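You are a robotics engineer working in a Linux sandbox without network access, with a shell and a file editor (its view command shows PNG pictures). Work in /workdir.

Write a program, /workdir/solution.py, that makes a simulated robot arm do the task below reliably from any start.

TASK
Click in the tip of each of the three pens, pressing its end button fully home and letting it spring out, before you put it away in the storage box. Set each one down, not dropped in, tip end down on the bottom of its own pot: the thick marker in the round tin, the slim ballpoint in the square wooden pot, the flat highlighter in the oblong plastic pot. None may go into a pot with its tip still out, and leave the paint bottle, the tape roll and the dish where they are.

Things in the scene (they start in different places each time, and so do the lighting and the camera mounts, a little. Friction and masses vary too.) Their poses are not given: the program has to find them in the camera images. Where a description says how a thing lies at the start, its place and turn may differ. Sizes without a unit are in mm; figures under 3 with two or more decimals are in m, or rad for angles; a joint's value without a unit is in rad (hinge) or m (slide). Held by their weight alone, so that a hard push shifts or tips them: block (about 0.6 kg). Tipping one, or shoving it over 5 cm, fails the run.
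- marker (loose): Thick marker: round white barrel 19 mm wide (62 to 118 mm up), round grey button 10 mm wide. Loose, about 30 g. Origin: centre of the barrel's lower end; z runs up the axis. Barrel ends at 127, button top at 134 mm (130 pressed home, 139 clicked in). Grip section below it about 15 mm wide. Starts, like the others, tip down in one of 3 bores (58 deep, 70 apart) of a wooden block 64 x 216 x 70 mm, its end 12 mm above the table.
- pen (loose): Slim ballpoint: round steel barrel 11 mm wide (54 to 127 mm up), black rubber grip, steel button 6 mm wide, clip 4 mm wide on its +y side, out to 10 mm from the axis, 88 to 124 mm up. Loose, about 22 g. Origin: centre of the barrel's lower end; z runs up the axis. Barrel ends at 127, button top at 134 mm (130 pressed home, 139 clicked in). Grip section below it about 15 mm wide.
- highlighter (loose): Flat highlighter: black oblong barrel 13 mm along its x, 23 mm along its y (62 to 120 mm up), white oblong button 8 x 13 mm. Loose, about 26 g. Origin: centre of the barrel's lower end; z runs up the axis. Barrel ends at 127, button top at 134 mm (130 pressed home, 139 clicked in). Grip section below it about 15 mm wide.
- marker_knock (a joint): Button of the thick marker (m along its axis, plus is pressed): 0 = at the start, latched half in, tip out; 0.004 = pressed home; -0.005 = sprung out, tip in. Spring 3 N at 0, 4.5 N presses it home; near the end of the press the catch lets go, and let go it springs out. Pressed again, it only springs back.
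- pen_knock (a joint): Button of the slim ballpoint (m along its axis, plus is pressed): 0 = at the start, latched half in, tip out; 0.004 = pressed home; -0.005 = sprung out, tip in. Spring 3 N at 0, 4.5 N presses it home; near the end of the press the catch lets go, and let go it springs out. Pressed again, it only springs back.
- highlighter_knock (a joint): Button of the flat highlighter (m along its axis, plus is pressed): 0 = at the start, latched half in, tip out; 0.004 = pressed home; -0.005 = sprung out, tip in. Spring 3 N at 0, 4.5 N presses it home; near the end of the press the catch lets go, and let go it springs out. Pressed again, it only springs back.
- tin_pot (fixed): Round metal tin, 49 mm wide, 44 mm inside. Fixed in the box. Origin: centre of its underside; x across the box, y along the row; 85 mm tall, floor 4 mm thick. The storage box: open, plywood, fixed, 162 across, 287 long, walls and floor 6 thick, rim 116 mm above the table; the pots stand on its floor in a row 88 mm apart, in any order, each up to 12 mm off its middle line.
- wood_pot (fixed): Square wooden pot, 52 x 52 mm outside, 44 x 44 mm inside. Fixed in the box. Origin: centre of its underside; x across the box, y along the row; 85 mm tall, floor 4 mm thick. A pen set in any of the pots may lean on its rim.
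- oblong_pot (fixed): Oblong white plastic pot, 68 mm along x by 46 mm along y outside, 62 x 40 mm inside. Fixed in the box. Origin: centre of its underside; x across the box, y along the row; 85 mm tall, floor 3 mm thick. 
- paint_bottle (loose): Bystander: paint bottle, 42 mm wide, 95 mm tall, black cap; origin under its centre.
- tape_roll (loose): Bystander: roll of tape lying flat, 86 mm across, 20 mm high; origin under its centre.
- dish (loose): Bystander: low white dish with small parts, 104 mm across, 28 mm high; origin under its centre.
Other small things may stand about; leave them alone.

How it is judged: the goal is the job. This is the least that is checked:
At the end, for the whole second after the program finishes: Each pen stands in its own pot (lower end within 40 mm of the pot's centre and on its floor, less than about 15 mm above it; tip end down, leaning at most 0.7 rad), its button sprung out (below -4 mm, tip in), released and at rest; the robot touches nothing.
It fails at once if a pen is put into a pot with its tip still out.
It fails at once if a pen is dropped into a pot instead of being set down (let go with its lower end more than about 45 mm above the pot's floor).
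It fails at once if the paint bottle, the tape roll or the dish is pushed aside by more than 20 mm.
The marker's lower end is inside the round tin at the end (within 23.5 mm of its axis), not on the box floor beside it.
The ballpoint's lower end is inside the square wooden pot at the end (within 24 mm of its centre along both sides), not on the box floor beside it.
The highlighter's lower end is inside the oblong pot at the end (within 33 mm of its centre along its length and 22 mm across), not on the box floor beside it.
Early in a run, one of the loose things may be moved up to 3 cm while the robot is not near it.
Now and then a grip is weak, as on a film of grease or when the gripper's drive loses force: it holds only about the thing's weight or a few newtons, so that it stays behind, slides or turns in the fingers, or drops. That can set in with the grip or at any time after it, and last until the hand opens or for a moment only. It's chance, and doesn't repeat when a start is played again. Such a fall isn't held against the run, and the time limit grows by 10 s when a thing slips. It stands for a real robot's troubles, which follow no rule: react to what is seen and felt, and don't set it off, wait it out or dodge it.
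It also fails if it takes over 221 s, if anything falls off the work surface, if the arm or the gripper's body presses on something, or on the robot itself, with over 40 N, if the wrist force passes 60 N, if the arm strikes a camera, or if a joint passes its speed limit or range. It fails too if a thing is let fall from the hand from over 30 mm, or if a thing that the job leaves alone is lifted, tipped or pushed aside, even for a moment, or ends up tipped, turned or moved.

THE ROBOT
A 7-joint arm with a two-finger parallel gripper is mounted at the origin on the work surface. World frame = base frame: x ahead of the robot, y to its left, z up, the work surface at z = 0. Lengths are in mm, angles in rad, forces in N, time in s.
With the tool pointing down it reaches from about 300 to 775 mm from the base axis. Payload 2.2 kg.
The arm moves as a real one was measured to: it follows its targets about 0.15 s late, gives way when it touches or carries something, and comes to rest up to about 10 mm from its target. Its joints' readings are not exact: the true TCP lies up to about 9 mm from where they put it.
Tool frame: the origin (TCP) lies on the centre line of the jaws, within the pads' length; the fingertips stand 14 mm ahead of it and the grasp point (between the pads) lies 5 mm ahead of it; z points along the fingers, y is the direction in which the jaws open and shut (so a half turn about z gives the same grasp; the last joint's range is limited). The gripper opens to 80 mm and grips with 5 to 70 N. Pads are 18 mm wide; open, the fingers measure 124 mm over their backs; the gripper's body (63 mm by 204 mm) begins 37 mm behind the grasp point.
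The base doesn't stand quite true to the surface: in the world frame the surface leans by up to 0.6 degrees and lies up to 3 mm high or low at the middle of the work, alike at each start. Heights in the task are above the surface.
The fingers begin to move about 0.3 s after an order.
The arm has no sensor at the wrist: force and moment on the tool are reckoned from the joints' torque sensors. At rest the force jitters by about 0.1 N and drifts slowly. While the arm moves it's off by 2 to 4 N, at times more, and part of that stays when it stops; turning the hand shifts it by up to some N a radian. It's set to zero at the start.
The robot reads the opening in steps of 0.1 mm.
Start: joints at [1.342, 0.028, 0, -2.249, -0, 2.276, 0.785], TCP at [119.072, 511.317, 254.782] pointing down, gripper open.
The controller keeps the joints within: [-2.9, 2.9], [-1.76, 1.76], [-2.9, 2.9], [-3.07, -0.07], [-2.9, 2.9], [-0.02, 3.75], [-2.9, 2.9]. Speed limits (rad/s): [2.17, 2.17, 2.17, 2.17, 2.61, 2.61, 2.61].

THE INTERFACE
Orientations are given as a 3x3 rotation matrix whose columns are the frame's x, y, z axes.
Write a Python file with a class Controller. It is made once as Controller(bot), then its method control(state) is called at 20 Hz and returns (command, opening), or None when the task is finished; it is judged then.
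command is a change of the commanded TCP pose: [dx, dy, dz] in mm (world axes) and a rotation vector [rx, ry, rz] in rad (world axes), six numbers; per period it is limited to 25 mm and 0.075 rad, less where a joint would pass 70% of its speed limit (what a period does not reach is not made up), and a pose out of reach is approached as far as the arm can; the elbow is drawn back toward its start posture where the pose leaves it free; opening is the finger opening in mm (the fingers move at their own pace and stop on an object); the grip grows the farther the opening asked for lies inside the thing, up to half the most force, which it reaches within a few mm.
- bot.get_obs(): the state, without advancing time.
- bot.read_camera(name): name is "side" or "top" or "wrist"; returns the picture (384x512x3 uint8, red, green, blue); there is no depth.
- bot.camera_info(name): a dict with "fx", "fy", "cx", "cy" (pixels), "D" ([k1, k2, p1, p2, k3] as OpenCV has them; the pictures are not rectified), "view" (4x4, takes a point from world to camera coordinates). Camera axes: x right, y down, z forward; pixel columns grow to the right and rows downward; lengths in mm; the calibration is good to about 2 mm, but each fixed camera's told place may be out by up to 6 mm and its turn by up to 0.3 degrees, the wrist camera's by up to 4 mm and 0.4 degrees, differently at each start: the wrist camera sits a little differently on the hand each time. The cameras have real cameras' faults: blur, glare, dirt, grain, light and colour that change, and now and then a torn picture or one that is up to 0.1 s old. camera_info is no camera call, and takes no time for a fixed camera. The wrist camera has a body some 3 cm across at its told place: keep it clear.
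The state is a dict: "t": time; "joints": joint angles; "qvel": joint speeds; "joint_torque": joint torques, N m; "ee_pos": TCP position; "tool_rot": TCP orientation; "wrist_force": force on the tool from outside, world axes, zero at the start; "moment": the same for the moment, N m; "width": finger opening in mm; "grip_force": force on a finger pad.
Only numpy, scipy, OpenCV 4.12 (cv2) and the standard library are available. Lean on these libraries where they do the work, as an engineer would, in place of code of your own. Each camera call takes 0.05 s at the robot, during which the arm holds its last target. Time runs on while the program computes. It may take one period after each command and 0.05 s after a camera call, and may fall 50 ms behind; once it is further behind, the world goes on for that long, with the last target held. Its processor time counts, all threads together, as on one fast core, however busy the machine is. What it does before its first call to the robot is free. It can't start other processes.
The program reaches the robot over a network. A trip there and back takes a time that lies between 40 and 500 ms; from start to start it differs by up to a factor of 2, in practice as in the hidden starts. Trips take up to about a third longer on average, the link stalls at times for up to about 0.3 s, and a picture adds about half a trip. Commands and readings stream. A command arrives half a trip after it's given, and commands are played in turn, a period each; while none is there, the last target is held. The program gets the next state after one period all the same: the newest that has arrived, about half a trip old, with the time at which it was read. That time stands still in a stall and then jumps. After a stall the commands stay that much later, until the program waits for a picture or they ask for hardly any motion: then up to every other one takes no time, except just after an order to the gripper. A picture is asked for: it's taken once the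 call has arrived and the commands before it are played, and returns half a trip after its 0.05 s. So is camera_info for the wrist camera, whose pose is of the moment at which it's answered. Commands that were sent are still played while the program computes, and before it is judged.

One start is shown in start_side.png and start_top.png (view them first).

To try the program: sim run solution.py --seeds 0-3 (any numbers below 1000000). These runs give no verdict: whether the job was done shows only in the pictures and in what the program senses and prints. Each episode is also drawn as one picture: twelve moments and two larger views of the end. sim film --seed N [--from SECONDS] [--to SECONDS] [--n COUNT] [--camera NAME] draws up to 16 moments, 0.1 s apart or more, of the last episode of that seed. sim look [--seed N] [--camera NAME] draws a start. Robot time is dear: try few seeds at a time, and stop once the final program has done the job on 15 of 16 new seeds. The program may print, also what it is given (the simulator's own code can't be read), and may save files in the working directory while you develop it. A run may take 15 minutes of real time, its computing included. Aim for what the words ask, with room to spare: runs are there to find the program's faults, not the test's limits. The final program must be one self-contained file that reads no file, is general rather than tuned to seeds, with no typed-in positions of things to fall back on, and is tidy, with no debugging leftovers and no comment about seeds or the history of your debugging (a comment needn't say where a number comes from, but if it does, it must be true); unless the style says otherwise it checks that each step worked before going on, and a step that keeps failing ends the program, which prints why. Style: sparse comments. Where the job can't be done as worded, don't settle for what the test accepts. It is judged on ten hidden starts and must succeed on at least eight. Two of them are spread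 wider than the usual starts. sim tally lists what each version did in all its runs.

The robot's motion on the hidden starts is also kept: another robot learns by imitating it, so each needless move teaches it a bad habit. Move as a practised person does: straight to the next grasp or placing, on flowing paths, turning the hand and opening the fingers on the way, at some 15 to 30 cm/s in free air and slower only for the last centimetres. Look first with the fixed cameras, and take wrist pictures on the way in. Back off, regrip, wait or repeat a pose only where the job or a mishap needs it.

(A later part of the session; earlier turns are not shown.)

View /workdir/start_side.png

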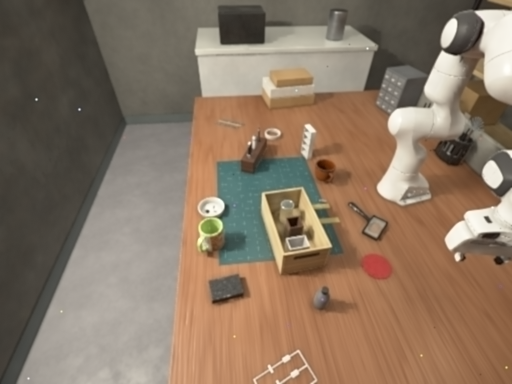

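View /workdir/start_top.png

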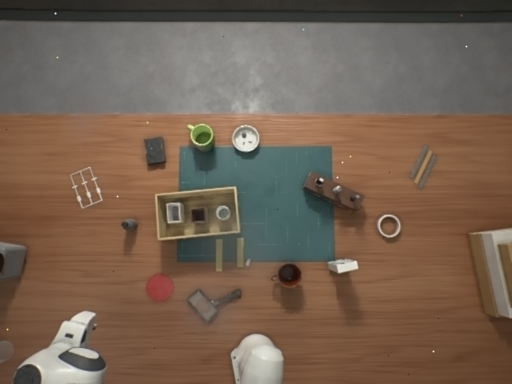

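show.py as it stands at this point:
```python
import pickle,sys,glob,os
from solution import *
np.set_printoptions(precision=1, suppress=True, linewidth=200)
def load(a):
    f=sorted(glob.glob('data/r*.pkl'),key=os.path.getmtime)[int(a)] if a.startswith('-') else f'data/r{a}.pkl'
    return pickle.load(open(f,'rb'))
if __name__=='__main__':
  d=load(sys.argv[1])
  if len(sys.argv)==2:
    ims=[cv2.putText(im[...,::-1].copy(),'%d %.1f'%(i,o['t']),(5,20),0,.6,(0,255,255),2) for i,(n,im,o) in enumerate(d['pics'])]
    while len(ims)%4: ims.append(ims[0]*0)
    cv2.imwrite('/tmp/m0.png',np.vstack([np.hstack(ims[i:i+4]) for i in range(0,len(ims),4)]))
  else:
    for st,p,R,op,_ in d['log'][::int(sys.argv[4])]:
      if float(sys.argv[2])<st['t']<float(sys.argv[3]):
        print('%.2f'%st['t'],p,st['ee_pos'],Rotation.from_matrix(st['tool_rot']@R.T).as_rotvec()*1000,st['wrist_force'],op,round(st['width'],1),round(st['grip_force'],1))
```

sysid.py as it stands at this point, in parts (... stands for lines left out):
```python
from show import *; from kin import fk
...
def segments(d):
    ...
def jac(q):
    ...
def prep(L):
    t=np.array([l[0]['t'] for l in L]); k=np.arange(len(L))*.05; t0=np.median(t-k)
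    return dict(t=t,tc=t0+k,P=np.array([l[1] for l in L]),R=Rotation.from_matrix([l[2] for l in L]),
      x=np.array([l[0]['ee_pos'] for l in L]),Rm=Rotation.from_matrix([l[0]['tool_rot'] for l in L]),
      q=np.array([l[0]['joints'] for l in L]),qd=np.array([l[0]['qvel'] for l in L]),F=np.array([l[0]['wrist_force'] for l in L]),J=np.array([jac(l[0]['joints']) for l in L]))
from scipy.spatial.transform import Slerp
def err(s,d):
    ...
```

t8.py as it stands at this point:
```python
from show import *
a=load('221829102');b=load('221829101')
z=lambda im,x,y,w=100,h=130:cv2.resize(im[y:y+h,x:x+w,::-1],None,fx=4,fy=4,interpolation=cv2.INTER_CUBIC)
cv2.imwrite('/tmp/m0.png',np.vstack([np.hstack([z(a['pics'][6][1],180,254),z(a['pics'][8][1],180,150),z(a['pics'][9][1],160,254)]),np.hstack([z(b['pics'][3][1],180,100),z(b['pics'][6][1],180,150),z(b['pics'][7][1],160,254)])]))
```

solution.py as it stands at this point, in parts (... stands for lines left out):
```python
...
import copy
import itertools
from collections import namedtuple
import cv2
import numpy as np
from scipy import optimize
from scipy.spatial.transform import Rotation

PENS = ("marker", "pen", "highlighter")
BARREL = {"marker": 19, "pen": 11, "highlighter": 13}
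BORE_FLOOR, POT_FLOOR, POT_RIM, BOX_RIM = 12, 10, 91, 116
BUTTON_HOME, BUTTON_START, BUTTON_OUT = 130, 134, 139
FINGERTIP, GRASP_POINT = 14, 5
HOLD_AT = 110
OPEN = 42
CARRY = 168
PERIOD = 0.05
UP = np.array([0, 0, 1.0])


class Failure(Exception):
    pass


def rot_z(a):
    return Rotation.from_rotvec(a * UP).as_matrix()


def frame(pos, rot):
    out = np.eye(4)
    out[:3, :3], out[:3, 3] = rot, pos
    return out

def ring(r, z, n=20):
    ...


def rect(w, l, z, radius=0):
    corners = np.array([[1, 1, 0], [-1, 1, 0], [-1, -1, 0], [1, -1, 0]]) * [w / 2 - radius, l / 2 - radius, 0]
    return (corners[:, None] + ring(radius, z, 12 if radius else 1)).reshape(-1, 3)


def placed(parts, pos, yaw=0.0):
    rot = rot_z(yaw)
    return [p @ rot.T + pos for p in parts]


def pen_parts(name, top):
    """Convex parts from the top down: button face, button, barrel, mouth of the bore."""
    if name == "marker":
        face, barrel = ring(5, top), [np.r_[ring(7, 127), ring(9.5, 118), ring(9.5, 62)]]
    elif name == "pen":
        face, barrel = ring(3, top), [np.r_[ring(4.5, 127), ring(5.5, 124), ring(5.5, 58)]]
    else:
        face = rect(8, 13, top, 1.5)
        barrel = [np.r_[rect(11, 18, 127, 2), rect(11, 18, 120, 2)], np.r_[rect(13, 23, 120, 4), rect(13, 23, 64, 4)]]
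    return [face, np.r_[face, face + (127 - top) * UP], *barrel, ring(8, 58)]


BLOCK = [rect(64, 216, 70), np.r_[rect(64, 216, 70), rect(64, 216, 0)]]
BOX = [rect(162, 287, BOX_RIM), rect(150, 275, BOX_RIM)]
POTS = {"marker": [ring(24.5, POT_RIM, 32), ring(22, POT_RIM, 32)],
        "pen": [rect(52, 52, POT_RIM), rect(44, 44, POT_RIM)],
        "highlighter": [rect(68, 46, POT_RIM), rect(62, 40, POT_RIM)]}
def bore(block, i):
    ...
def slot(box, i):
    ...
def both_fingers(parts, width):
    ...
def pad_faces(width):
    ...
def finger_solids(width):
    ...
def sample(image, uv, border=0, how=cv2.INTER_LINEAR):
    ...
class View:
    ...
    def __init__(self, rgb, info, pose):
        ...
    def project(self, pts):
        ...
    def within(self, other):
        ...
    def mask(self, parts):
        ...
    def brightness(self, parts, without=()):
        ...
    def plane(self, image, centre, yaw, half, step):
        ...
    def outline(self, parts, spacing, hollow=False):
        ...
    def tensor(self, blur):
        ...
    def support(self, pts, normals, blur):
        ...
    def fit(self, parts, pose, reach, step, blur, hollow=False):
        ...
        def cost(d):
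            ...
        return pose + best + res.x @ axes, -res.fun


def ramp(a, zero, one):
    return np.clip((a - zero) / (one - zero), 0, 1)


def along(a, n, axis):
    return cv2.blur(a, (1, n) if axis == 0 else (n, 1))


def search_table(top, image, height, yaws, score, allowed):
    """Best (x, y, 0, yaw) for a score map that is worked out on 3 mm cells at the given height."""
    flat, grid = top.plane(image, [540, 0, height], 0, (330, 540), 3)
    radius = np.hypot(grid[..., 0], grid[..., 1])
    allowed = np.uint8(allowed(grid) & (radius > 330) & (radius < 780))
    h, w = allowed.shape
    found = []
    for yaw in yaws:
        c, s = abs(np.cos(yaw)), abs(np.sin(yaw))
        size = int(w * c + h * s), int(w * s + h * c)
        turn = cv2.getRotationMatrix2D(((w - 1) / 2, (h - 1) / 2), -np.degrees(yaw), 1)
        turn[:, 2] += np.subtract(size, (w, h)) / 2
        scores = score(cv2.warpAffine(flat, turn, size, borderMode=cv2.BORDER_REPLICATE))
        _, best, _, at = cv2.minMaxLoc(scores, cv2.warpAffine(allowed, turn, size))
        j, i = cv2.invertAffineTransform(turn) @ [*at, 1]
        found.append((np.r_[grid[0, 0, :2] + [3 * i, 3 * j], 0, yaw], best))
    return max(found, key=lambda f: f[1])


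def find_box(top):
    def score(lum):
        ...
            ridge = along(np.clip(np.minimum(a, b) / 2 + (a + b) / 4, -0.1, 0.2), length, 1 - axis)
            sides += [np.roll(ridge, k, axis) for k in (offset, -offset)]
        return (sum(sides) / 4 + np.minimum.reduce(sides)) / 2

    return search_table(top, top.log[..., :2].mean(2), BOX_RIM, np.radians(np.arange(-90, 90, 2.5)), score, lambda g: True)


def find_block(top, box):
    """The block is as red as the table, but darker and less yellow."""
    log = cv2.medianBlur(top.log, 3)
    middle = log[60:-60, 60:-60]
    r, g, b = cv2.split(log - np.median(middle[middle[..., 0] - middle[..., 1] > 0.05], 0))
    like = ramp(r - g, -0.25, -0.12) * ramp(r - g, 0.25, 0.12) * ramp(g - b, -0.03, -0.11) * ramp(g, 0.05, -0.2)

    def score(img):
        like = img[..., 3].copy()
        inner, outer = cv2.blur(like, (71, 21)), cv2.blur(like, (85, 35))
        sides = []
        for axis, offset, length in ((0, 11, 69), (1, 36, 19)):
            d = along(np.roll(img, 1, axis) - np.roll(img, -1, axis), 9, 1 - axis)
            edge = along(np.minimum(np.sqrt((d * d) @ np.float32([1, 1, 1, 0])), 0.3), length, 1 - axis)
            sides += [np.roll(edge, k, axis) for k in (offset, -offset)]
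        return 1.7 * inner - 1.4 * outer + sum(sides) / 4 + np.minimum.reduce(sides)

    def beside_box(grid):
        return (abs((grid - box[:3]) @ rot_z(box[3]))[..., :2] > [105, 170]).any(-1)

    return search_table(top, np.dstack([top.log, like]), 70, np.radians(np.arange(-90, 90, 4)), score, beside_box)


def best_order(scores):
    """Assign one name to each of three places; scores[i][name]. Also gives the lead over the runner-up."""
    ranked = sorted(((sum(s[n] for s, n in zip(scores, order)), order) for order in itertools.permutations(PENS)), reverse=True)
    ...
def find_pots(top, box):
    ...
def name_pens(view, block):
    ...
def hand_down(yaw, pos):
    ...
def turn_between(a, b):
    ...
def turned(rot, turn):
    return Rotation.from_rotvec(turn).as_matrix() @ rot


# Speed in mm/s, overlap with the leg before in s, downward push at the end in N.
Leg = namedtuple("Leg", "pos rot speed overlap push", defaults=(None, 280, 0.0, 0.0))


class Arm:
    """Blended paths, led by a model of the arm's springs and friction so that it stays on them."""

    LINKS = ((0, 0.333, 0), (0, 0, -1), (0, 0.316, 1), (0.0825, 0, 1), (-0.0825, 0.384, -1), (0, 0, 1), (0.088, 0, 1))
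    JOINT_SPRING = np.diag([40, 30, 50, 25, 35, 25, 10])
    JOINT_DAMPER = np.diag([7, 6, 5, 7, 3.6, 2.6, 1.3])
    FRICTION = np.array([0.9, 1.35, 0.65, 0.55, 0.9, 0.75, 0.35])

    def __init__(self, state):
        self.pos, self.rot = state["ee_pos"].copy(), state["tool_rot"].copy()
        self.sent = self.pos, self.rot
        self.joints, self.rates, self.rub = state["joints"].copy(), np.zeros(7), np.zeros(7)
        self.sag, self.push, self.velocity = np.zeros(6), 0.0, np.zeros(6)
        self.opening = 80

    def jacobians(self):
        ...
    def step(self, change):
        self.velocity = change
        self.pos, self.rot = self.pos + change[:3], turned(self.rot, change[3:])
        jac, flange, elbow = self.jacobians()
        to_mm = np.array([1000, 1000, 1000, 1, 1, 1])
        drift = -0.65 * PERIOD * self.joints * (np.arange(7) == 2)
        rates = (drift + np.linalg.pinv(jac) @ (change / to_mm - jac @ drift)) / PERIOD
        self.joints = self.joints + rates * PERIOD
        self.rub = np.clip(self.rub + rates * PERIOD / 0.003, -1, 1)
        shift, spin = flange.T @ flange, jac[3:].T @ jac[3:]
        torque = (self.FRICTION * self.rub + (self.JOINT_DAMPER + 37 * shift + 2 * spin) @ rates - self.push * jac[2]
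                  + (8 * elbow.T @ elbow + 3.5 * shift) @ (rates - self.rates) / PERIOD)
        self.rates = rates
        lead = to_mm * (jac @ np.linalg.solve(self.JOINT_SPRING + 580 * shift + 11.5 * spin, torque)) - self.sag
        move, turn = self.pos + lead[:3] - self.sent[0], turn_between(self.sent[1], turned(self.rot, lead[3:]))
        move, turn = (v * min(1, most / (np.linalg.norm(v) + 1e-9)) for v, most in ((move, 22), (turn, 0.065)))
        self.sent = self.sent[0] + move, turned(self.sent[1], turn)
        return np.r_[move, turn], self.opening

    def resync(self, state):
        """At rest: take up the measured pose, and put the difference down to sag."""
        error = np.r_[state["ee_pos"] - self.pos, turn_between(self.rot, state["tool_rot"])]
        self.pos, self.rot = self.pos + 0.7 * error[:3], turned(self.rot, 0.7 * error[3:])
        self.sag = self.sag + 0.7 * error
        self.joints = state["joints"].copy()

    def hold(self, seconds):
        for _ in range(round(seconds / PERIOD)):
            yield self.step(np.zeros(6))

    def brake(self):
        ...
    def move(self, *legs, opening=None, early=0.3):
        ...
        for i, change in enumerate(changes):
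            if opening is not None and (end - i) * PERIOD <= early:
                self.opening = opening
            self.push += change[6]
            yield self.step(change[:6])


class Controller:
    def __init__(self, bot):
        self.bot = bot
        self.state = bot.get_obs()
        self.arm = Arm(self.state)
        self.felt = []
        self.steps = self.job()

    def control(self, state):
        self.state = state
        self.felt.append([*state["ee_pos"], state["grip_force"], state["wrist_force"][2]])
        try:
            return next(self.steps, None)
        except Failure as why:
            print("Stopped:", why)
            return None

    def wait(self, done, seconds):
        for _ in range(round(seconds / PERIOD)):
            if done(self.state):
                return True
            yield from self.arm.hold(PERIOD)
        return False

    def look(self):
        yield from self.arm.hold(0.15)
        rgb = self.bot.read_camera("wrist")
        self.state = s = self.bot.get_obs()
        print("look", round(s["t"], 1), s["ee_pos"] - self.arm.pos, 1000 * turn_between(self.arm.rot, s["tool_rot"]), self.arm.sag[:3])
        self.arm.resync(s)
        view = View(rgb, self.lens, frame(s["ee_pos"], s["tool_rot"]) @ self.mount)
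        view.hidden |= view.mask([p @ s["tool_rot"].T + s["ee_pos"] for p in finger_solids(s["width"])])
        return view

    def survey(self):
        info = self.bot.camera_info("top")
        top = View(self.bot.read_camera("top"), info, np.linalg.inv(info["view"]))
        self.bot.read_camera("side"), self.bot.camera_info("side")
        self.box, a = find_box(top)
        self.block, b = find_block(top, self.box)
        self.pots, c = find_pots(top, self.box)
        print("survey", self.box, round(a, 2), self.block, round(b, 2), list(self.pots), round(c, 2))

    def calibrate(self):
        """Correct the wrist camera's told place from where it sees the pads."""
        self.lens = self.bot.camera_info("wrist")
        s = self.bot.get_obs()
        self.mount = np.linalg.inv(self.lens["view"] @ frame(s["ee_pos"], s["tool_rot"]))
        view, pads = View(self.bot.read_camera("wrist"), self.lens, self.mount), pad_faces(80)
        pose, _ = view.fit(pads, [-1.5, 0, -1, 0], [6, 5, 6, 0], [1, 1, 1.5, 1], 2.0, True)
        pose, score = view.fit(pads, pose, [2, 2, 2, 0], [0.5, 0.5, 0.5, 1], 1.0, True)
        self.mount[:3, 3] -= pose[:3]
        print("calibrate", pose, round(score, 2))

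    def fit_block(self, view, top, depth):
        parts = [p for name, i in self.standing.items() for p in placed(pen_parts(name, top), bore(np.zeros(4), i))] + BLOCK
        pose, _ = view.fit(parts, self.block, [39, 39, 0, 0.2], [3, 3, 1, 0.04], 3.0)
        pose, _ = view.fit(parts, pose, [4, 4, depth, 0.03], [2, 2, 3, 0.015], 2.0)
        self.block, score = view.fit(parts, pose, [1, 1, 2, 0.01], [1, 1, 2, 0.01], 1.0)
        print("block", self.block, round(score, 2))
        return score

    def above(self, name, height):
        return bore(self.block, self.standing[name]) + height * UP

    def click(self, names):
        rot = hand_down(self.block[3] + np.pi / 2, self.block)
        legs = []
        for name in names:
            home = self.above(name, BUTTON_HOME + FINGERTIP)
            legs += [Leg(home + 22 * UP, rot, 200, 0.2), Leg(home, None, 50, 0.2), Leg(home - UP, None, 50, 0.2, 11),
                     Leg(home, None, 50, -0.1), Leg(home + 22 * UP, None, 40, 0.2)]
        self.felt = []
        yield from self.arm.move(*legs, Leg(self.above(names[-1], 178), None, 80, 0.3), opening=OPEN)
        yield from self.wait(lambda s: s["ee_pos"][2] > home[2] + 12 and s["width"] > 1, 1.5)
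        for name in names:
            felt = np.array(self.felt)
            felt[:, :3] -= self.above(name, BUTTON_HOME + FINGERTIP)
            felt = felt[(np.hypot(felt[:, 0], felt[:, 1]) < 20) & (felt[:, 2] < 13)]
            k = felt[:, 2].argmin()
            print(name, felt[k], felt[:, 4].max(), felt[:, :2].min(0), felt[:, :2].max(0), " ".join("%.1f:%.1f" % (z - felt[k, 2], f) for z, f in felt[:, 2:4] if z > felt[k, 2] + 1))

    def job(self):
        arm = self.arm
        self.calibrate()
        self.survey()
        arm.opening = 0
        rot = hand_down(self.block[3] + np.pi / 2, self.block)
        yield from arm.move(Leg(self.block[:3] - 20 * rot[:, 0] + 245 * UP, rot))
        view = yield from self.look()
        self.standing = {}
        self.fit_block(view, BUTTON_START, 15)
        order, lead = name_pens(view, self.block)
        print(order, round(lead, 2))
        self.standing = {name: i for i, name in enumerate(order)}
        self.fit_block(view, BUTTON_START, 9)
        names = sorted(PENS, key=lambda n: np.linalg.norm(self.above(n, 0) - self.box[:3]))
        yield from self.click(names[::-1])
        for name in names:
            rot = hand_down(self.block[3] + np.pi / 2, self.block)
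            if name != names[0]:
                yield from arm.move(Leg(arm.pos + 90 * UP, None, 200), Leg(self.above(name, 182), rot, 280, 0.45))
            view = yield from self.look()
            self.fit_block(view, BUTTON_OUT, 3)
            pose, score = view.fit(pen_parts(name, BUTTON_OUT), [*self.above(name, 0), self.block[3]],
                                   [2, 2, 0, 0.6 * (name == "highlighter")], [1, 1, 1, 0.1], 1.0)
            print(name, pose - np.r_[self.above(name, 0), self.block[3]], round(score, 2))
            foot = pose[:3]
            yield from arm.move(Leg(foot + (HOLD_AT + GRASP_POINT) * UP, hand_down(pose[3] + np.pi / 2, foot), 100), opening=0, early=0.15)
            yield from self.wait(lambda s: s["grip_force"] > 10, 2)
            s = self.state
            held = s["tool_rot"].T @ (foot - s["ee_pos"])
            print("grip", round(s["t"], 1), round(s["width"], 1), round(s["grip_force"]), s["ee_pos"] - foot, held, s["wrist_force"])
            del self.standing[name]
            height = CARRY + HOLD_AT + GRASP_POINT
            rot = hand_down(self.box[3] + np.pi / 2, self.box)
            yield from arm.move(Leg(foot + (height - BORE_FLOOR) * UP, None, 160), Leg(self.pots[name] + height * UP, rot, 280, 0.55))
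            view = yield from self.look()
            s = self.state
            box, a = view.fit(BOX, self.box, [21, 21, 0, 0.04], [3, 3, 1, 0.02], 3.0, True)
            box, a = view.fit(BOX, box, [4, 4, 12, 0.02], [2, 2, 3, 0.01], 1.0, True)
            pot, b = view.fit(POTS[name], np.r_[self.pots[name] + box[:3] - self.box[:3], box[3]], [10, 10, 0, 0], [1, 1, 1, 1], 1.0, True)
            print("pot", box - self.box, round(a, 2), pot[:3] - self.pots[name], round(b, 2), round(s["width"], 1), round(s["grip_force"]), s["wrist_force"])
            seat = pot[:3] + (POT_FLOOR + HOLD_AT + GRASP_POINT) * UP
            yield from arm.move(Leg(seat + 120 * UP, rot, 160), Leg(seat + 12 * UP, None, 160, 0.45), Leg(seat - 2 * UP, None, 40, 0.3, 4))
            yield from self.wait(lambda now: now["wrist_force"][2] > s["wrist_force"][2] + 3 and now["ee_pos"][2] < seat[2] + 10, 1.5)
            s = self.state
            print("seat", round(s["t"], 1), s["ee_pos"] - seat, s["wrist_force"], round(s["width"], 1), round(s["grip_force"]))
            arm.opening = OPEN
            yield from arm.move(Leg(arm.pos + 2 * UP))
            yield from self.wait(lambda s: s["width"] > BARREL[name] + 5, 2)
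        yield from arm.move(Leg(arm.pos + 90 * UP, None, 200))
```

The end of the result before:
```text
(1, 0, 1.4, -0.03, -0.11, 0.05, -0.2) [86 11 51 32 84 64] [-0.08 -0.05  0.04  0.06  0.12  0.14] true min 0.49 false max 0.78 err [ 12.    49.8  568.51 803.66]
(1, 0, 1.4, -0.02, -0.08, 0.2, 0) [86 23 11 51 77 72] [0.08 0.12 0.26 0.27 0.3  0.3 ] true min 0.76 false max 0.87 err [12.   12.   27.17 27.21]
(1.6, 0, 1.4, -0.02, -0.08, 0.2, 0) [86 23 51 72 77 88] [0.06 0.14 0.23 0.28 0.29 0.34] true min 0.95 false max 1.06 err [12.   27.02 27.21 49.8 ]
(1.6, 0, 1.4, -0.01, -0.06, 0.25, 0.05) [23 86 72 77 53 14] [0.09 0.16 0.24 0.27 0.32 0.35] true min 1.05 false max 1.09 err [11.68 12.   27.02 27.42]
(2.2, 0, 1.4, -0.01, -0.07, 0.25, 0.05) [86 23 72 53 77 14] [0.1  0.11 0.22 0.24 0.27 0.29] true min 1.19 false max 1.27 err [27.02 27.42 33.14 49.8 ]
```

```bash
cd /workdir; python3 - <<'E'
s=open('sysid.py').read()
s=s.replace("P=np.array([l[1] for l in L]),R=Rotation.from_matrix([l[2] for l in L])","P=np.array([l[1] if l[4] is None else l[4][0] for l in L]),R=Rotation.from_matrix([l[2] if l[4] is None else l[4][1] for l in L])")
open('sysid.py','w').write(s)
E
python3 sysid2.py 221829101; python3 sysid2.py 221829102;  python3 sysid2.py 221829101 221829102 221544073; python3 show.py 221829101 19 22 2
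```

```text
rms [1.45 0.54 1.17 0.45 0.17 0.17 0.16] 
f [0.56 0.95 0.31 0.46 0.89 0.69 0.22] visc [ 1.87 -0.08 -0.3   1.14  0.63  1.09  0.41] M [5.03 2.74 0.32 0.16] b246 [-0.45 -0.12 -0.01] K [0.55 0.1 ] b135 [-0.31  0.04  0.05] lead [0.12 0.15 0.13 0.11 0.12 0.12 0.11 0.13]
rms [1.93 0.79 1.37 0.82 0.68 0.24 0.38] 
f [ 0.61  0.8   0.11  0.25  0.55  0.33 -0.06] visc [ 0.18 -1.3  -0.92  2.77  4.91  1.3   0.02] M [2.17 1.89 0.59 0.22] b246 [-0.17  0.   -0.05] K [ 0.33 -1.38] b135 [-0.27 -0.46  0.3 ] lead [0.14 0.16 0.16 0.14 0.14 0.15 0.14 0.16]
rms [1.6  0.69 1.23 0.65 0.44 0.21 0.23] 
f [0.68 1.17 0.5  0.44 0.8  0.75 0.29] visc [ 3.4  -0.26 -0.1   1.51  2.47  1.23  0.47] M [5.47 2.94 0.31 0.18] b246 [-0.44 -0.02  0.02] K [0.52 0.31] b135 [-0.26 -0.1   0.  ] lead [0.13 0.16 0.15 0.12 0.13 0.13 0.12 0.14 0.12 0.14 0.13 0.11 0.12 0.12 0.12 0.14 0.13 0.16 0.12 0.12 0.13 0.13 0.13 0.15]
19.17 [ 695.5 -118.2  274.6] [ 697.4 -115.4  280.4] [-0.6  2.6  1.2] [-0.2 -0.5  0.6] 0 10.1 34.9
19.27 [ 693.7 -123.8  260. ] [ 697.4 -115.4  280.4] [-0.7  3.9  1.8] [-0.2 -0.3  0.8] 0 10.1 34.9
19.38 [ 691.9 -129.4  241.1] [ 697.4 -115.4  280.5] [-0.8  5.1  2.4] [-0.1 -0.3  0.7] 0 10.1 34.9
19.48 [ 691.  -132.1  223.6] [ 697.4 -115.5  280.3] [-0.8  6.   2.6] [ 0.3 -0.1  1.5] 0 10.1 34.9
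19.57 [ 690.9 -132.4  207.8] [ 696.  -116.8  277.3] [-1.1  8.8  0.8] [2.  0.8 3.3] 0 10.1 34.9
19.68 [ 690.9 -132.4  192.4] [ 692.3 -122.8  262.8] [-2.3  8.2 -3.2] [1.3 0.6 1.9] 0 10.1 34.9
19.75 [ 690.9 -132.4  177. ] [ 689.2 -128.1  248.6] [-1.8  7.1 -3.6] [ 0.5 -0.5  1.3] 0 10.1 34.9
19.88 [ 690.9 -132.4  162.8] [ 686.5 -134.4  220.5] [-0.2  0.7 -2.8] [-0.2 -1.4 -0.4] 0 10.1 34.9
19.98 [ 690.9 -132.4  151.6] [ 687.2 -132.9  206.9] [ 1.9 -3.9 -0.8] [ 0.7 -1.6  0.3] 0 10.1 34.9
20.08 [ 690.9 -132.4  143.5] [ 687.7 -130.5  195.6] [ 3.5 -5.6  2.2] [ 0.8 -0.6  1.1] 0 10.1 34.9
20.18 [ 690.9 -132.4  137.6] [ 687.3 -130.3  181.6] [ 4.1 -5.   2. ] [ 1.  -0.6  1.5] 0 10.1 34.9
20.28 [ 690.9 -132.4  133.3] [ 686.9 -131.1  165.7] [ 4.7 -4.5  0.4] [ 0.5 -1.3 -0.4] 0 10.1 34.9
20.38 [ 690.9 -132.4  130. ] [ 687.1 -131.5  151.8] [ 5.7 -5.2 -0.5] [ 0.7 -1.3  0.4] 0 10.1 34.9
20.48 [ 690.9 -132.4  128.5] [ 687.5 -131.4  142.9] [ 6.6 -6.  -0.7] [1.7 0.1 0.3] 0 10.1 34.9
20.57 [ 690.9 -132.4  128.3] [ 687.5 -131.2  138.2] [ 7.2 -5.8 -0.6] [ 1.7 -0.2  1.2] 0 10.1 34.9
20.67 [ 690.9 -132.4  128.3] [ 687.  -131.4  133.6] [ 5.4 -3.4  1. ] [ 0.9 -0.7  1.2] 0 10.1 34.9
20.75 [ 690.9 -132.4  128.3] [ 686.3 -131.6  129.5] [ 2.9 -0.6  3.3] [ 1.2 -0.7  1.9] 0 10.1 34.9
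20.88 [ 690.9 -132.4  128.8] [ 686.4 -131.7  126.1] [ 0.7 -1.2  5.2] [-0.6 -1.   7.6] 42 10.1 34.9
20.98 [ 690.9 -132.4  129.7] [ 686.4 -131.6  126.1] [ 0.2 -0.9  2.5] [-0.9 -0.9  8.4] 42 10.1 34.9
21.07 [ 690.9 -132.4  130.3] [ 686.4 -131.6  126. ] [-0.5 -0.7 -0.8] [ 0.2 -0.8  8.4] 42 10.1 34.9
21.16 [ 690.9 -132.4  130.3] [ 686.5 -131.5  126. ] [-1.1 -0.6 -2.8] [ 0.3 -1.3  8.6] 42 10.1 34.9
21.27 [ 690.9 -132.4  130.3] [ 686.6 -131.5  126.1] [-1.4 -0.6 -3.8] [ 0.5 -1.1  8.1] 42 10.1 34.9
21.38 [ 690.9 -132.4  130.3] [ 686.7 -131.5  126.3] [-1.2 -0.9 -4.2] [ 0.9 -1.   4. ] 42 10.1 34.9
21.48 [ 690.9 -132.4  130.3] [ 686.7 -131.5  126.6] [-1.  -1.2 -4.3] [ 1.8 -1.   1.2] 42 10.9 2.7
21.58 [ 690.9 -132.4  130.6] [ 687.  -131.6  127.6] [-0.9 -2.6 -4.3] [ 0.9 -0.9  0.6] 42 19.3 0.0
21.68 [ 690.9 -132.4  133.7] [ 687.3 -131.6  128.7] [-0.9 -4.1 -4.4] [ 1.  -0.9  0.4] 42 29.1 0.0
21.78 [ 690.9 -132.4  141.4] [ 687.5 -131.6  129.2] [-0.8 -4.9 -4.4] [ 0.7 -0.4 -0.2] 42 38.7 0.0
21.87 [ 690.9 -132.4  154.2] [ 687.5 -131.6  129.2] [-0.8 -4.9 -4.4] [ 0.9 -0.4 -0.7] 42 41.5 0.0
21.98 [ 690.9 -132.4  170.8] [ 687.5 -131.6  129.2] [-0.7 -4.7 -4.4] [ 1.  -0.4 -0.6] 42 41.9 0.0
```

```bash
cd /workdir; python3 - <<'E'
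s=open('solution.py').read()
s=s[:s.index('class Controller:')]
def rep(a,b):
    global s
    assert s.count(a)==1,a
    s=s.replace(a,b)
rep('''FINGERTIP, GRASP_POINT = 14, 5
HOLD_AT = 110
OPEN = 42
CARRY = 168
''','''PRESS_FACE, GRASP_POINT = 16.5, 5  # ahead of the TCP
HOLD_AT = 112  # up the pen
CARRY = 168  # height of a carried pen's lower end
OPEN = 42
TRIES = 3
''')
rep('''UP = np.array([0, 0, 1.0])
''','''UP = np.array([0, 0, 1.0])
UPRIGHT = np.array([[0, 1, 0], [1, 0, 0], [0, 0, -1.0]])  # a pen's axes in a hand that holds it straight
''')
rep('''class Failure(Exception):
    pass
''','''class Failure(Exception):
    pass


class Slipped(Exception):
    pass
''')
rep('''def pen_parts(name, top):
    """Convex parts from the top down: button face, button, barrel, mouth of the bore."""''','''def pen_parts(name, top=BUTTON_OUT, whole=False):
    """Convex parts from the top down: button face, button, barrel, and the grip or else the bore's mouth."""''')
rep('''    return [face, np.r_[face, face + (127 - top) * UP], *barrel, ring(8, 58)]''','''    last = np.r_[ring(7.5, 54), ring(7.5, 20), ring(4, 0)] if whole else ring(8, 58)
    return [face, np.r_[face, face + (127 - top) * UP], *barrel, last]''')
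rep('''def placed(parts, pos, yaw=0.0):
    rot = rot_z(yaw)
    return [p @ rot.T + pos for p in parts]
''','''def carried(parts, pose):
    return [p @ pose[:3, :3].T + pose[:3, 3] for p in parts]


def placed(parts, pos, yaw=0.0):
    return carried(parts, frame(pos, rot_z(yaw)))
''')
rep('''def find_block(top, box):''','''def find_block(top, box, ruled_out):''')
rep('''ramp(r - g, -0.25, -0.12) * ramp(r - g, 0.25, 0.12) * ramp(g - b, -0.03, -0.11) * ramp(g, 0.05, -0.2)''','''ramp(r - g, -0.3, -0.17) * ramp(r - g, 0.25, 0.12) * ramp(g - b, -0.015, -0.07) * ramp(g, 0.22, 0.02)''')
rep('''    def beside_box(grid):
        return (abs((grid - box[:3]) @ rot_z(box[3]))[..., :2] > [105, 170]).any(-1)
''','''    def allowed(grid):
        free = outside(grid, box, (105, 170))
        for pose in ruled_out:
            free &= outside(grid, pose, (50, 50))
        return free
''')
rep("score, beside_box)","score, allowed)")
rep('''def along(a, n, axis):''','''def outside(pts, pose, half):
    return (abs((pts - pose[:3]) @ rot_z(pose[3]))[..., :2] > half).any(-1)


def along(a, n, axis):''')
rep('''        self.sag, self.push, self.velocity = np.zeros(6), 0.0, np.zeros(6)''','''        self.sag, self.push, self.velocity = np.zeros(3), 0.0, np.zeros(6)''')
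rep('''    FRICTION = np.array([0.9, 1.35, 0.65, 0.55, 0.9, 0.75, 0.35])
''','''    FRICTION = np.array([0.9, 1.35, 0.65, 0.55, 0.9, 0.75, 0.35])
    DROOP = np.array([0, -0.55, 0, 0.15, 0, 0.07, 0])
''')
rep('''        torque = (self.FRICTION * self.rub + (self.JOINT_DAMPER + 37 * shift + 2 * spin) @ rates - self.push * jac[2]
''','''        torque = (self.FRICTION * self.rub + self.DROOP - self.push * jac[2]
                  + (self.JOINT_DAMPER + 37 * shift + 2 * spin) @ rates
''')
rep(''' + 11.5 * spin, torque)) - self.sag
        move, turn = self.pos + lead[:3] - self.sent[0], turn_between(self.sent[1], turned(self.rot, lead[3:]))''',''' + 11.5 * spin, torque))
        move = self.pos + lead[:3] - self.sag - self.sent[0]
        turn = turn_between(self.sent[1], turned(self.rot, lead[3:]))''')
a=s.index('    def resync'); b=s.index('    def hold(')
s=s[:a]+'''    def resync(self, state):
        """At rest: an error beyond what friction explains is put down to sag."""
        error = state["ee_pos"] - self.pos
        excess = error - np.clip(error, -3.5, 3.5)
        self.pos, self.sag, self.joints = self.pos + excess, self.sag + excess, state["joints"].copy()

'''+s[b:]
s+='''class Controller:
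    def __init__(self, bot):
        self.bot = bot
        self.state = bot.get_obs()
        self.arm = Arm(self.state)
        self.felt = []
        self.standing, self.clicked = {}, set()
        self.steps = self.job()

    def control(self, state):
        self.state = state
        self.felt.append([*state["ee_pos"], state["grip_force"]])
        try:
            return next(self.steps, None)
        except Failure as why:
            print("Stopped:", why)
            return None

    def job(self):
        self.survey()
        self.calibrate()
        yield from self.find_pens()
        names = sorted(PENS, key=lambda n: np.linalg.norm(self.on_pen(n, 0) - self.box[:3]))
        yield from self.click(names[::-1])
        for name in names:
            yield from self.put_away(name)
        yield from self.arm.move(*self.withdrawal())
        print("All three pens are clicked in and put away.")

    def put_away(self, name):
        for _ in range(TRIES + 1):
            try:
                yield from self.carry(name, (yield from self.take(name)))
                yield from self.set_down(name)
                return
            except Slipped:
                print(f"The {name} slipped.", self.state["t"], self.state["ee_pos"], self.state["width"], self.state["grip_force"])
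                yield from self.arm.brake()
                self.arm.opening = OPEN
        raise Failure(f"the {name} keeps slipping")

    # Seeing

    def picture(self, camera):
        info = self.bot.camera_info(camera)
        return View(self.bot.read_camera(camera), info, np.linalg.inv(info["view"]))

    def survey(self):
        for _ in range(TRIES):
            self.top = self.picture("top")
            self.box, seen = find_box(self.top)
            self.pots, lead = find_pots(self.top, self.box)
            print("survey", self.box, round(seen, 2), list(self.pots), round(lead, 2))
            if seen > 0.05 and lead > 0.1:
                return
        raise Failure("cannot make out the box and its pots")

    def calibrate(self):
        """Time the link, and correct the wrist camera's told place from where it sees the pads."""
        trips = []
        for _ in range(TRIES):
            self.lens = self.bot.camera_info("wrist")
            s = self.bot.get_obs()
            self.mount = np.linalg.inv(self.lens["view"] @ frame(s["ee_pos"], s["tool_rot"]))
            view, pads = View(self.bot.read_camera("wrist"), self.lens, self.mount), pad_faces(80)
            self.lag = self.bot.get_obs()["t"] - s["t"]
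            pose, _ = view.fit(pads, [-1, 0, -1, 0], [6, 6, 6, 0], [1, 1, 1.5, 1], 2.0, True)
            pose, seen = view.fit(pads, pose, [2, 2, 2, 0], [0.5, 0.5, 0.5, 1], 1.0, True)
            print("calibrate", pose, round(seen, 2), "lag", round(self.lag, 2))
            if seen > 0.35:
                self.mount[:3, 3] -= pose[:3]
                return
        raise Failure("cannot see the fingers in the wrist camera")

    def look(self):
        yield from self.arm.hold(0.15)
        rgb = self.bot.read_camera("wrist")
        self.state = s = self.bot.get_obs()
        print("look", round(s["t"], 1), s["ee_pos"] - self.arm.pos)
        self.arm.resync(s)
        self.hand = frame(s["ee_pos"], s["tool_rot"])
        view = View(rgb, self.lens, self.hand @ self.mount)
        view.hidden |= view.mask(carried(finger_solids(s["width"]), self.hand))
        view.hidden[-22:] = 1
        return view

    def fit_block(self, view, reach, depth):
        pens = [placed(pen_parts(name, BUTTON_OUT if name in self.clicked else BUTTON_START), bore(np.zeros(4), i))
                for name, i in self.standing.items()]
        parts = sum(pens, []) + BLOCK
        pose, _ = view.fit(parts, self.block, [reach, reach, 0, 0.2], [3, 3, 1, 0.04], 3.0)
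        pose, _ = view.fit(parts, pose, [4, 4, depth, 0.03], [2, 2, 3, 0.015], 2.0)
        pose, seen = view.fit(parts, pose, [1, 1, 2, 0.01], [1, 1, 2, 0.01], 1.0)
        print("  block", pose, round(seen, 2))
        if seen > 0.42:
            self.block = pose
        return seen > 0.42

    def find_pens(self):
        ruled_out = []
        for _ in range(TRIES):
            self.block, seen = find_block(self.top, self.box, ruled_out)
            print("block", self.block, round(seen, 2))
            ruled_out.append(self.block)
            for reach in (39, 69):
                rot = hand_down(self.block[3] + np.pi / 2, self.block)
                yield from self.arm.move(Leg(self.block[:3] - 10 * rot[:, 0] + 245 * UP, rot))
                view = yield from self.look()
                if self.fit_block(view, reach, 15):
                    order, lead = name_pens(view, self.block)
                    print(order, round(lead, 2))
                    self.standing = {name: i for i, name in enumerate(order)}
                    if lead > 0.1 and self.fit_block(view, 6, 9):
                        return
                    self.standing = {}
        raise Failure("cannot find the block with its three pens")

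    def fit_held(self, view, name):
        """Follow a pen that has slid or turned between the pads."""
        sideways = frame(self.grip_height * UP, np.eye(3)[:, [1, 2, 0]])
        parts = carried(pen_parts(name, whole=True), np.linalg.inv(sideways))
        jaws = view.within(self.hand @ self.held @ sideways)
        _, unmoved = jaws.fit(parts, np.zeros(4), [1.5, 3, 0, 0.02], [1.5, 3, 1, 0.02], 1.0)
        pose, _ = jaws.fit(parts, [0, -10, 0, 0], [6, 16, 0, 0.3], [2, 2, 1, 0.03], 2.0)
        pose, moved = jaws.fit(parts, pose, [2, 2, 0, 0.03], [1, 1, 1, 0.015], 1.0)
        print("  held", round(unmoved, 2), pose, round(moved, 2), round(self.state["width"], 1), round(self.state["grip_force"]))
        if moved > unmoved + 0.12:
            self.held = self.held @ sideways @ frame(pose[:3], rot_z(pose[3])) @ np.linalg.inv(sideways)
        view.hidden |= cv2.dilate(view.mask(carried(pen_parts(name, whole=True), self.hand @ self.held)), np.ones((5, 5)))
        view.tensors.clear()

    def fit_pot(self, view, name):
        from_box = np.linalg.inv(frame(self.box[:3], rot_z(self.box[3])))
        parts = BOX + [p for n, pos in self.pots.items() for p in carried(placed(POTS[n], pos, self.box[3]), from_box)]
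        box, _ = view.fit(parts, self.box, [27, 27, 0, 0.04], [3, 3, 1, 0.02], 3.0, True)
        box, whole = view.fit(parts, box, [4, 4, 12, 0.02], [2, 2, 3, 0.01], 1.5, True)
        shift = frame(box[:3], rot_z(box[3])) @ from_box
        pots = dict(zip(self.pots, carried(self.pots.values(), shift)))
        pot, seen = view.fit(POTS[name], [*pots[name], box[3]], [7, 7, 0, 0], [1, 1, 1, 1], 1.0, True)
        print("  pot", box - self.box, round(whole, 2), pot[:3] - pots[name], round(seen, 2))
        if whole < 0.3 or seen < 0.3:
            return False
        self.box, self.pots = box, {**pots, name: pot[:3]}
        return True

    # Feeling

    def wait(self, done, seconds):
        for _ in range(round(seconds / PERIOD)):
            if done(self.state):
                return True
            yield from self.arm.hold(PERIOD)
        return False

    def bear_down(self, done, excess, most):
        """Push ever harder until done, so slowly that the link's lag adds only about excess newtons."""
        last, count = None, 0
        while count < 2 and self.arm.push < most:
            if self.state["t"] != last:
                last, count = self.state["t"], count + 1 if done(self.state) else 0
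                self.arm.push += PERIOD * excess / max(self.lag, 0.35)
            yield from self.arm.hold(PERIOD)
        return count == 2

    def holding(self, steps):
        for command in steps:
            yield command
            if self.state["width"] < 3:
                raise Slipped

    # Acting

    def on_pen(self, name, height):
        return bore(self.block, self.standing[name]) + height * UP

    def click(self, names):
        """Press each button just home with the shut fingertips; one forced far past home can jam."""
        arm, legs = self.arm, []
        rot = hand_down(self.block[3] + np.pi / 2, self.block)
        arm.opening, self.felt = 0, []
        for name in names:
            home = self.on_pen(name, BUTTON_HOME + PRESS_FACE)
            yield from arm.move(*legs, Leg(home + 22 * UP, rot, 170, 0.2), Leg(home + UP, None, 45, 0.2, 2.5))
            rest = self.state["wrist_force"][2]
            yield from self.bear_down(lambda s: s["grip_force"] > 2.65 or s["wrist_force"][2] > rest + 9, 2.2, 16)
            legs = [Leg(home + 10 * UP, None, 25), Leg(home + 22 * UP, None, 60, 0.3)]
        yield from arm.move(*legs, Leg(self.on_pen(names[-1], 182), None, 80, 0.3), opening=OPEN)
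        yield from self.wait(lambda s: s["ee_pos"][2] > home[2] + 14, 1.5)
        self.clicked |= {name for name in names if self.sprang_out(name)}

    def sprang_out(self, name):
        """A freed button follows the fingertips up for 9 mm, a latched one for 4."""
        felt = np.array(self.felt)
        felt = felt[np.linalg.norm(felt[:, :3] - self.on_pen(name, BUTTON_HOME + PRESS_FACE), axis=1) < 20]
        if not len(felt):
            return False
        rise = felt[felt[:, 2].argmin():]
        print("  click", name, rise[0, :3] - self.on_pen(name, BUTTON_HOME + PRESS_FACE), "max %.1f" % felt[:, 3].max(), " ".join("%.1f:%.1f" % (z - rise[0, 2], f) for z, f in rise[:, 2:] if 1 < z - rise[0, 2] < 13))
        return felt[:, 3].max() > 2.3 and rise[rise[:, 3] > 0.5, 2].max(initial=0) > rise[0, 2] + 6

    def withdrawal(self):
        """The leg that lifts the fingers clear of the pens' tops, if they are not already."""
        rise = self.block[2] + 215 - self.arm.pos[2]
        return [Leg(self.arm.pos + rise * UP, None, 200)] if rise > 35 else []

    def take(self, name):
        """Grip a pen that stands in the block. Gives the leg that draws it out."""
        arm = self.arm
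        for attempt in range(TRIES + 1):
            hover = self.on_pen(name, 182)
            if np.linalg.norm(hover - arm.pos) > 10:
                yield from arm.move(*self.withdrawal(), Leg(hover, hand_down(self.block[3] + np.pi / 2, hover), 280, 0.45))
            view = yield from self.look()
            if not self.fit_block(view, 39, 3):
                trouble = "cannot see the block"
            elif name in self.clicked:
                break
            elif attempt < TRIES:
                trouble = f"the {name}'s button does not spring out"
                yield from self.click([name])
        else:
            raise Failure(trouble)
        foot, yaw = self.on_pen(name, 0), self.block[3]
        pose, seen = view.fit(pen_parts(name), [*foot, yaw], [2, 2, 0, 0.8 * (name == "highlighter")], [1, 1, 1, 0.1], 1.0)
        print("  pen", name, pose - [*foot, yaw], round(seen, 2))
        rot = hand_down(pose[3] + np.pi / 2, foot)
        yield from arm.move(Leg(self.on_pen(name, 175), rot), Leg(foot + (HOLD_AT + GRASP_POINT) * UP, None, 100, 0.3), opening=0, early=0.15)
        yield from self.grip(name)
        offset = self.state["tool_rot"].T @ (foot + HOLD_AT * UP - self.state["ee_pos"])
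        print("  grip", round(self.state["t"], 1), offset, round(self.state["width"], 1), round(self.state["grip_force"]))
        self.held, self.grip_height = frame(offset * [1, 0, 1] + HOLD_AT * UP, UPRIGHT), HOLD_AT
        return Leg(arm.pos + (CARRY - BORE_FLOOR) * UP, None, 160)

    def grip(self, name):
        firm = yield from self.wait(lambda s: s["grip_force"] > 10 or s["width"] < 3, 1.2 + 2 * self.lag)
        if not firm or abs(self.state["width"] - BARREL[name]) > 5:
            raise Slipped

    def over_pot(self, name, height, speed, overlap=0.0, push=0.0):
        """The leg that stands the held pen on its pot's axis, lower end at this height."""
        pen = hand_down(self.box[3] + np.pi / 2, self.box) @ UPRIGHT
        hand = frame(self.pots[name] + height * UP, pen) @ np.linalg.inv(self.held)
        return Leg(hand[:3, 3], hand[:3, :3], speed, overlap, push)

    def carry(self, name, lift):
        yield from self.holding(self.arm.move(lift, self.over_pot(name, CARRY, 280, 0.55)))

    def set_down(self, name):
        arm = self.arm
        for _ in range(TRIES):
            view = yield from self.look()
            if self.state["width"] < 3:
                raise Slipped
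            self.fit_held(view, name)
            if not self.fit_pot(view, name):
                continue
            rest = self.state["wrist_force"][2]
            yield from self.holding(arm.move(self.over_pot(name, POT_RIM + 45, 140), self.over_pot(name, POT_FLOOR + 12, 140, 0.4),
                                             self.over_pot(name, POT_FLOOR + 1, 40, 0.3, 1.5)))
            touched = yield from self.bear_down(lambda s: s["wrist_force"][2] > rest + 3.5 or s["width"] < 3, 4, 20)
            foot = frame(self.state["ee_pos"], self.state["tool_rot"]) @ self.held[:, 3]
            print("  seat", round(self.state["t"], 1), foot[:3] - self.pots[name] - POT_FLOOR * UP, touched, round(arm.push, 1), self.state["wrist_force"][2] - rest)
            if foot[2] < self.pots[name][2] + POT_FLOOR + 12:
                arm.opening = OPEN
                yield from arm.move(Leg(arm.pos))
                if not (yield from self.wait(lambda s: s["width"] > BARREL[name] + 4, 3)):
                    raise Failure("the fingers do not open")
                del self.standing[name]
                return
            yield from self.holding(arm.move(self.over_pot(name, CARRY, 140)))
        raise Failure(f"cannot get the {name} into its pot")
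'''
s=s.replace("        trips = []\n","")
open('solution.py','w').write(s)
E
cat > t11.py <<'E'
from show import *
np.set_printoptions(precision=2)
ims=[]
for r,names in (('221829102',('pen','marker','highlighter')),('221829101',('pen','highlighter','marker'))):
    d=load(r); c=Controller.__new__(Controller); c.lens=d['info']['wrist']; c.mount=d['mount']
    top=View(d['pics'][1][1],d['info']['top'],np.linalg.inv(d['info']['top']['view']))
    for k,n in zip((5,7,9),names):
        c.box,_=find_box(top); c.pots,_=find_pots(top,c.box)
        _,im,s=d['pics'][k]; c.state=s; c.hand=frame(s['ee_pos'],s['tool_rot']); v=View(im,c.lens,c.hand@c.mount); v.hidden|=v.mask(carried(finger_solids(s['width']),c.hand)); v.hidden[-22:]=1
        c.held=frame(np.array([0,0,115.]),UPRIGHT); c.grip_height=110
        pts=v.outline(carried(pen_parts(n,whole=True),c.hand@c.held),4)[0]
        c.fit_held(v,n); c.fit_pot(v,n)
        pts=np.r_[pts,v.outline(placed(BOX,c.box[:3],c.box[3])+placed(POTS[n],c.pots[n],c.box[3]),4,True)[0]]
        o=cv2.resize(v.rgb[...,::-1],None,fx=2,fy=2,interpolation=cv2.INTER_CUBIC)
        for u in v.project(pts): cv2.circle(o,tuple((((u+.5)*2-.5)*8).round().astype(int)),8,(0,255,0),-1,cv2.LINE_AA,3)
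        ims.append(o[:,150:750])
cv2.imwrite('/tmp/m0.png',np.vstack([np.hstack(ims[i:i+3]) for i in range(0,6,3)]))
E
python3 t11.py
```

View /tmp/m0.png

```text
  held 0.47 [ 5.1   2.99  0.   -0.02] 0.48 10.1 35
  pot [ 7.25 -7.89  5.86  0.02] 0.68 [-0.45 -1.45  0.  ] 0.67
  held 0.52 [  2.18 -20.87   0.    -0.1 ] 0.36 18.3 35
  pot [ 8.39 -9.42  6.78  0.03] 0.66 [3.2  3.73 0.  ] 0.66
  held 0.5 [ 0.64 -9.76  0.   -0.14] 0.6 12.8 34
  pot [ 5.9  -9.6   4.89  0.02] 0.73 [0.27 2.69 0.  ] 0.72
  held 0.51 [0.26 1.81 0.   0.02] 0.52 10.1 35
  pot [ -0.8  -14.37   5.29  -0.01] 0.65 [-3.34 -2.82  0.  ] 0.73
  held 0.55 [ -3.52 -10.23   0.     0.  ] 0.48 12.8 35
  pot [ -2.19 -17.46   3.06  -0.  ] 0.62 [ 1.04 -0.11  0.  ] 0.74
  held 0.57 [3.01 2.33 0.   0.01] 0.65 18.1 35
  pot [ -2.79 -14.76   1.97  -0.01] 0.75 [ 2.64 -0.64  0.  ] 0.72
```

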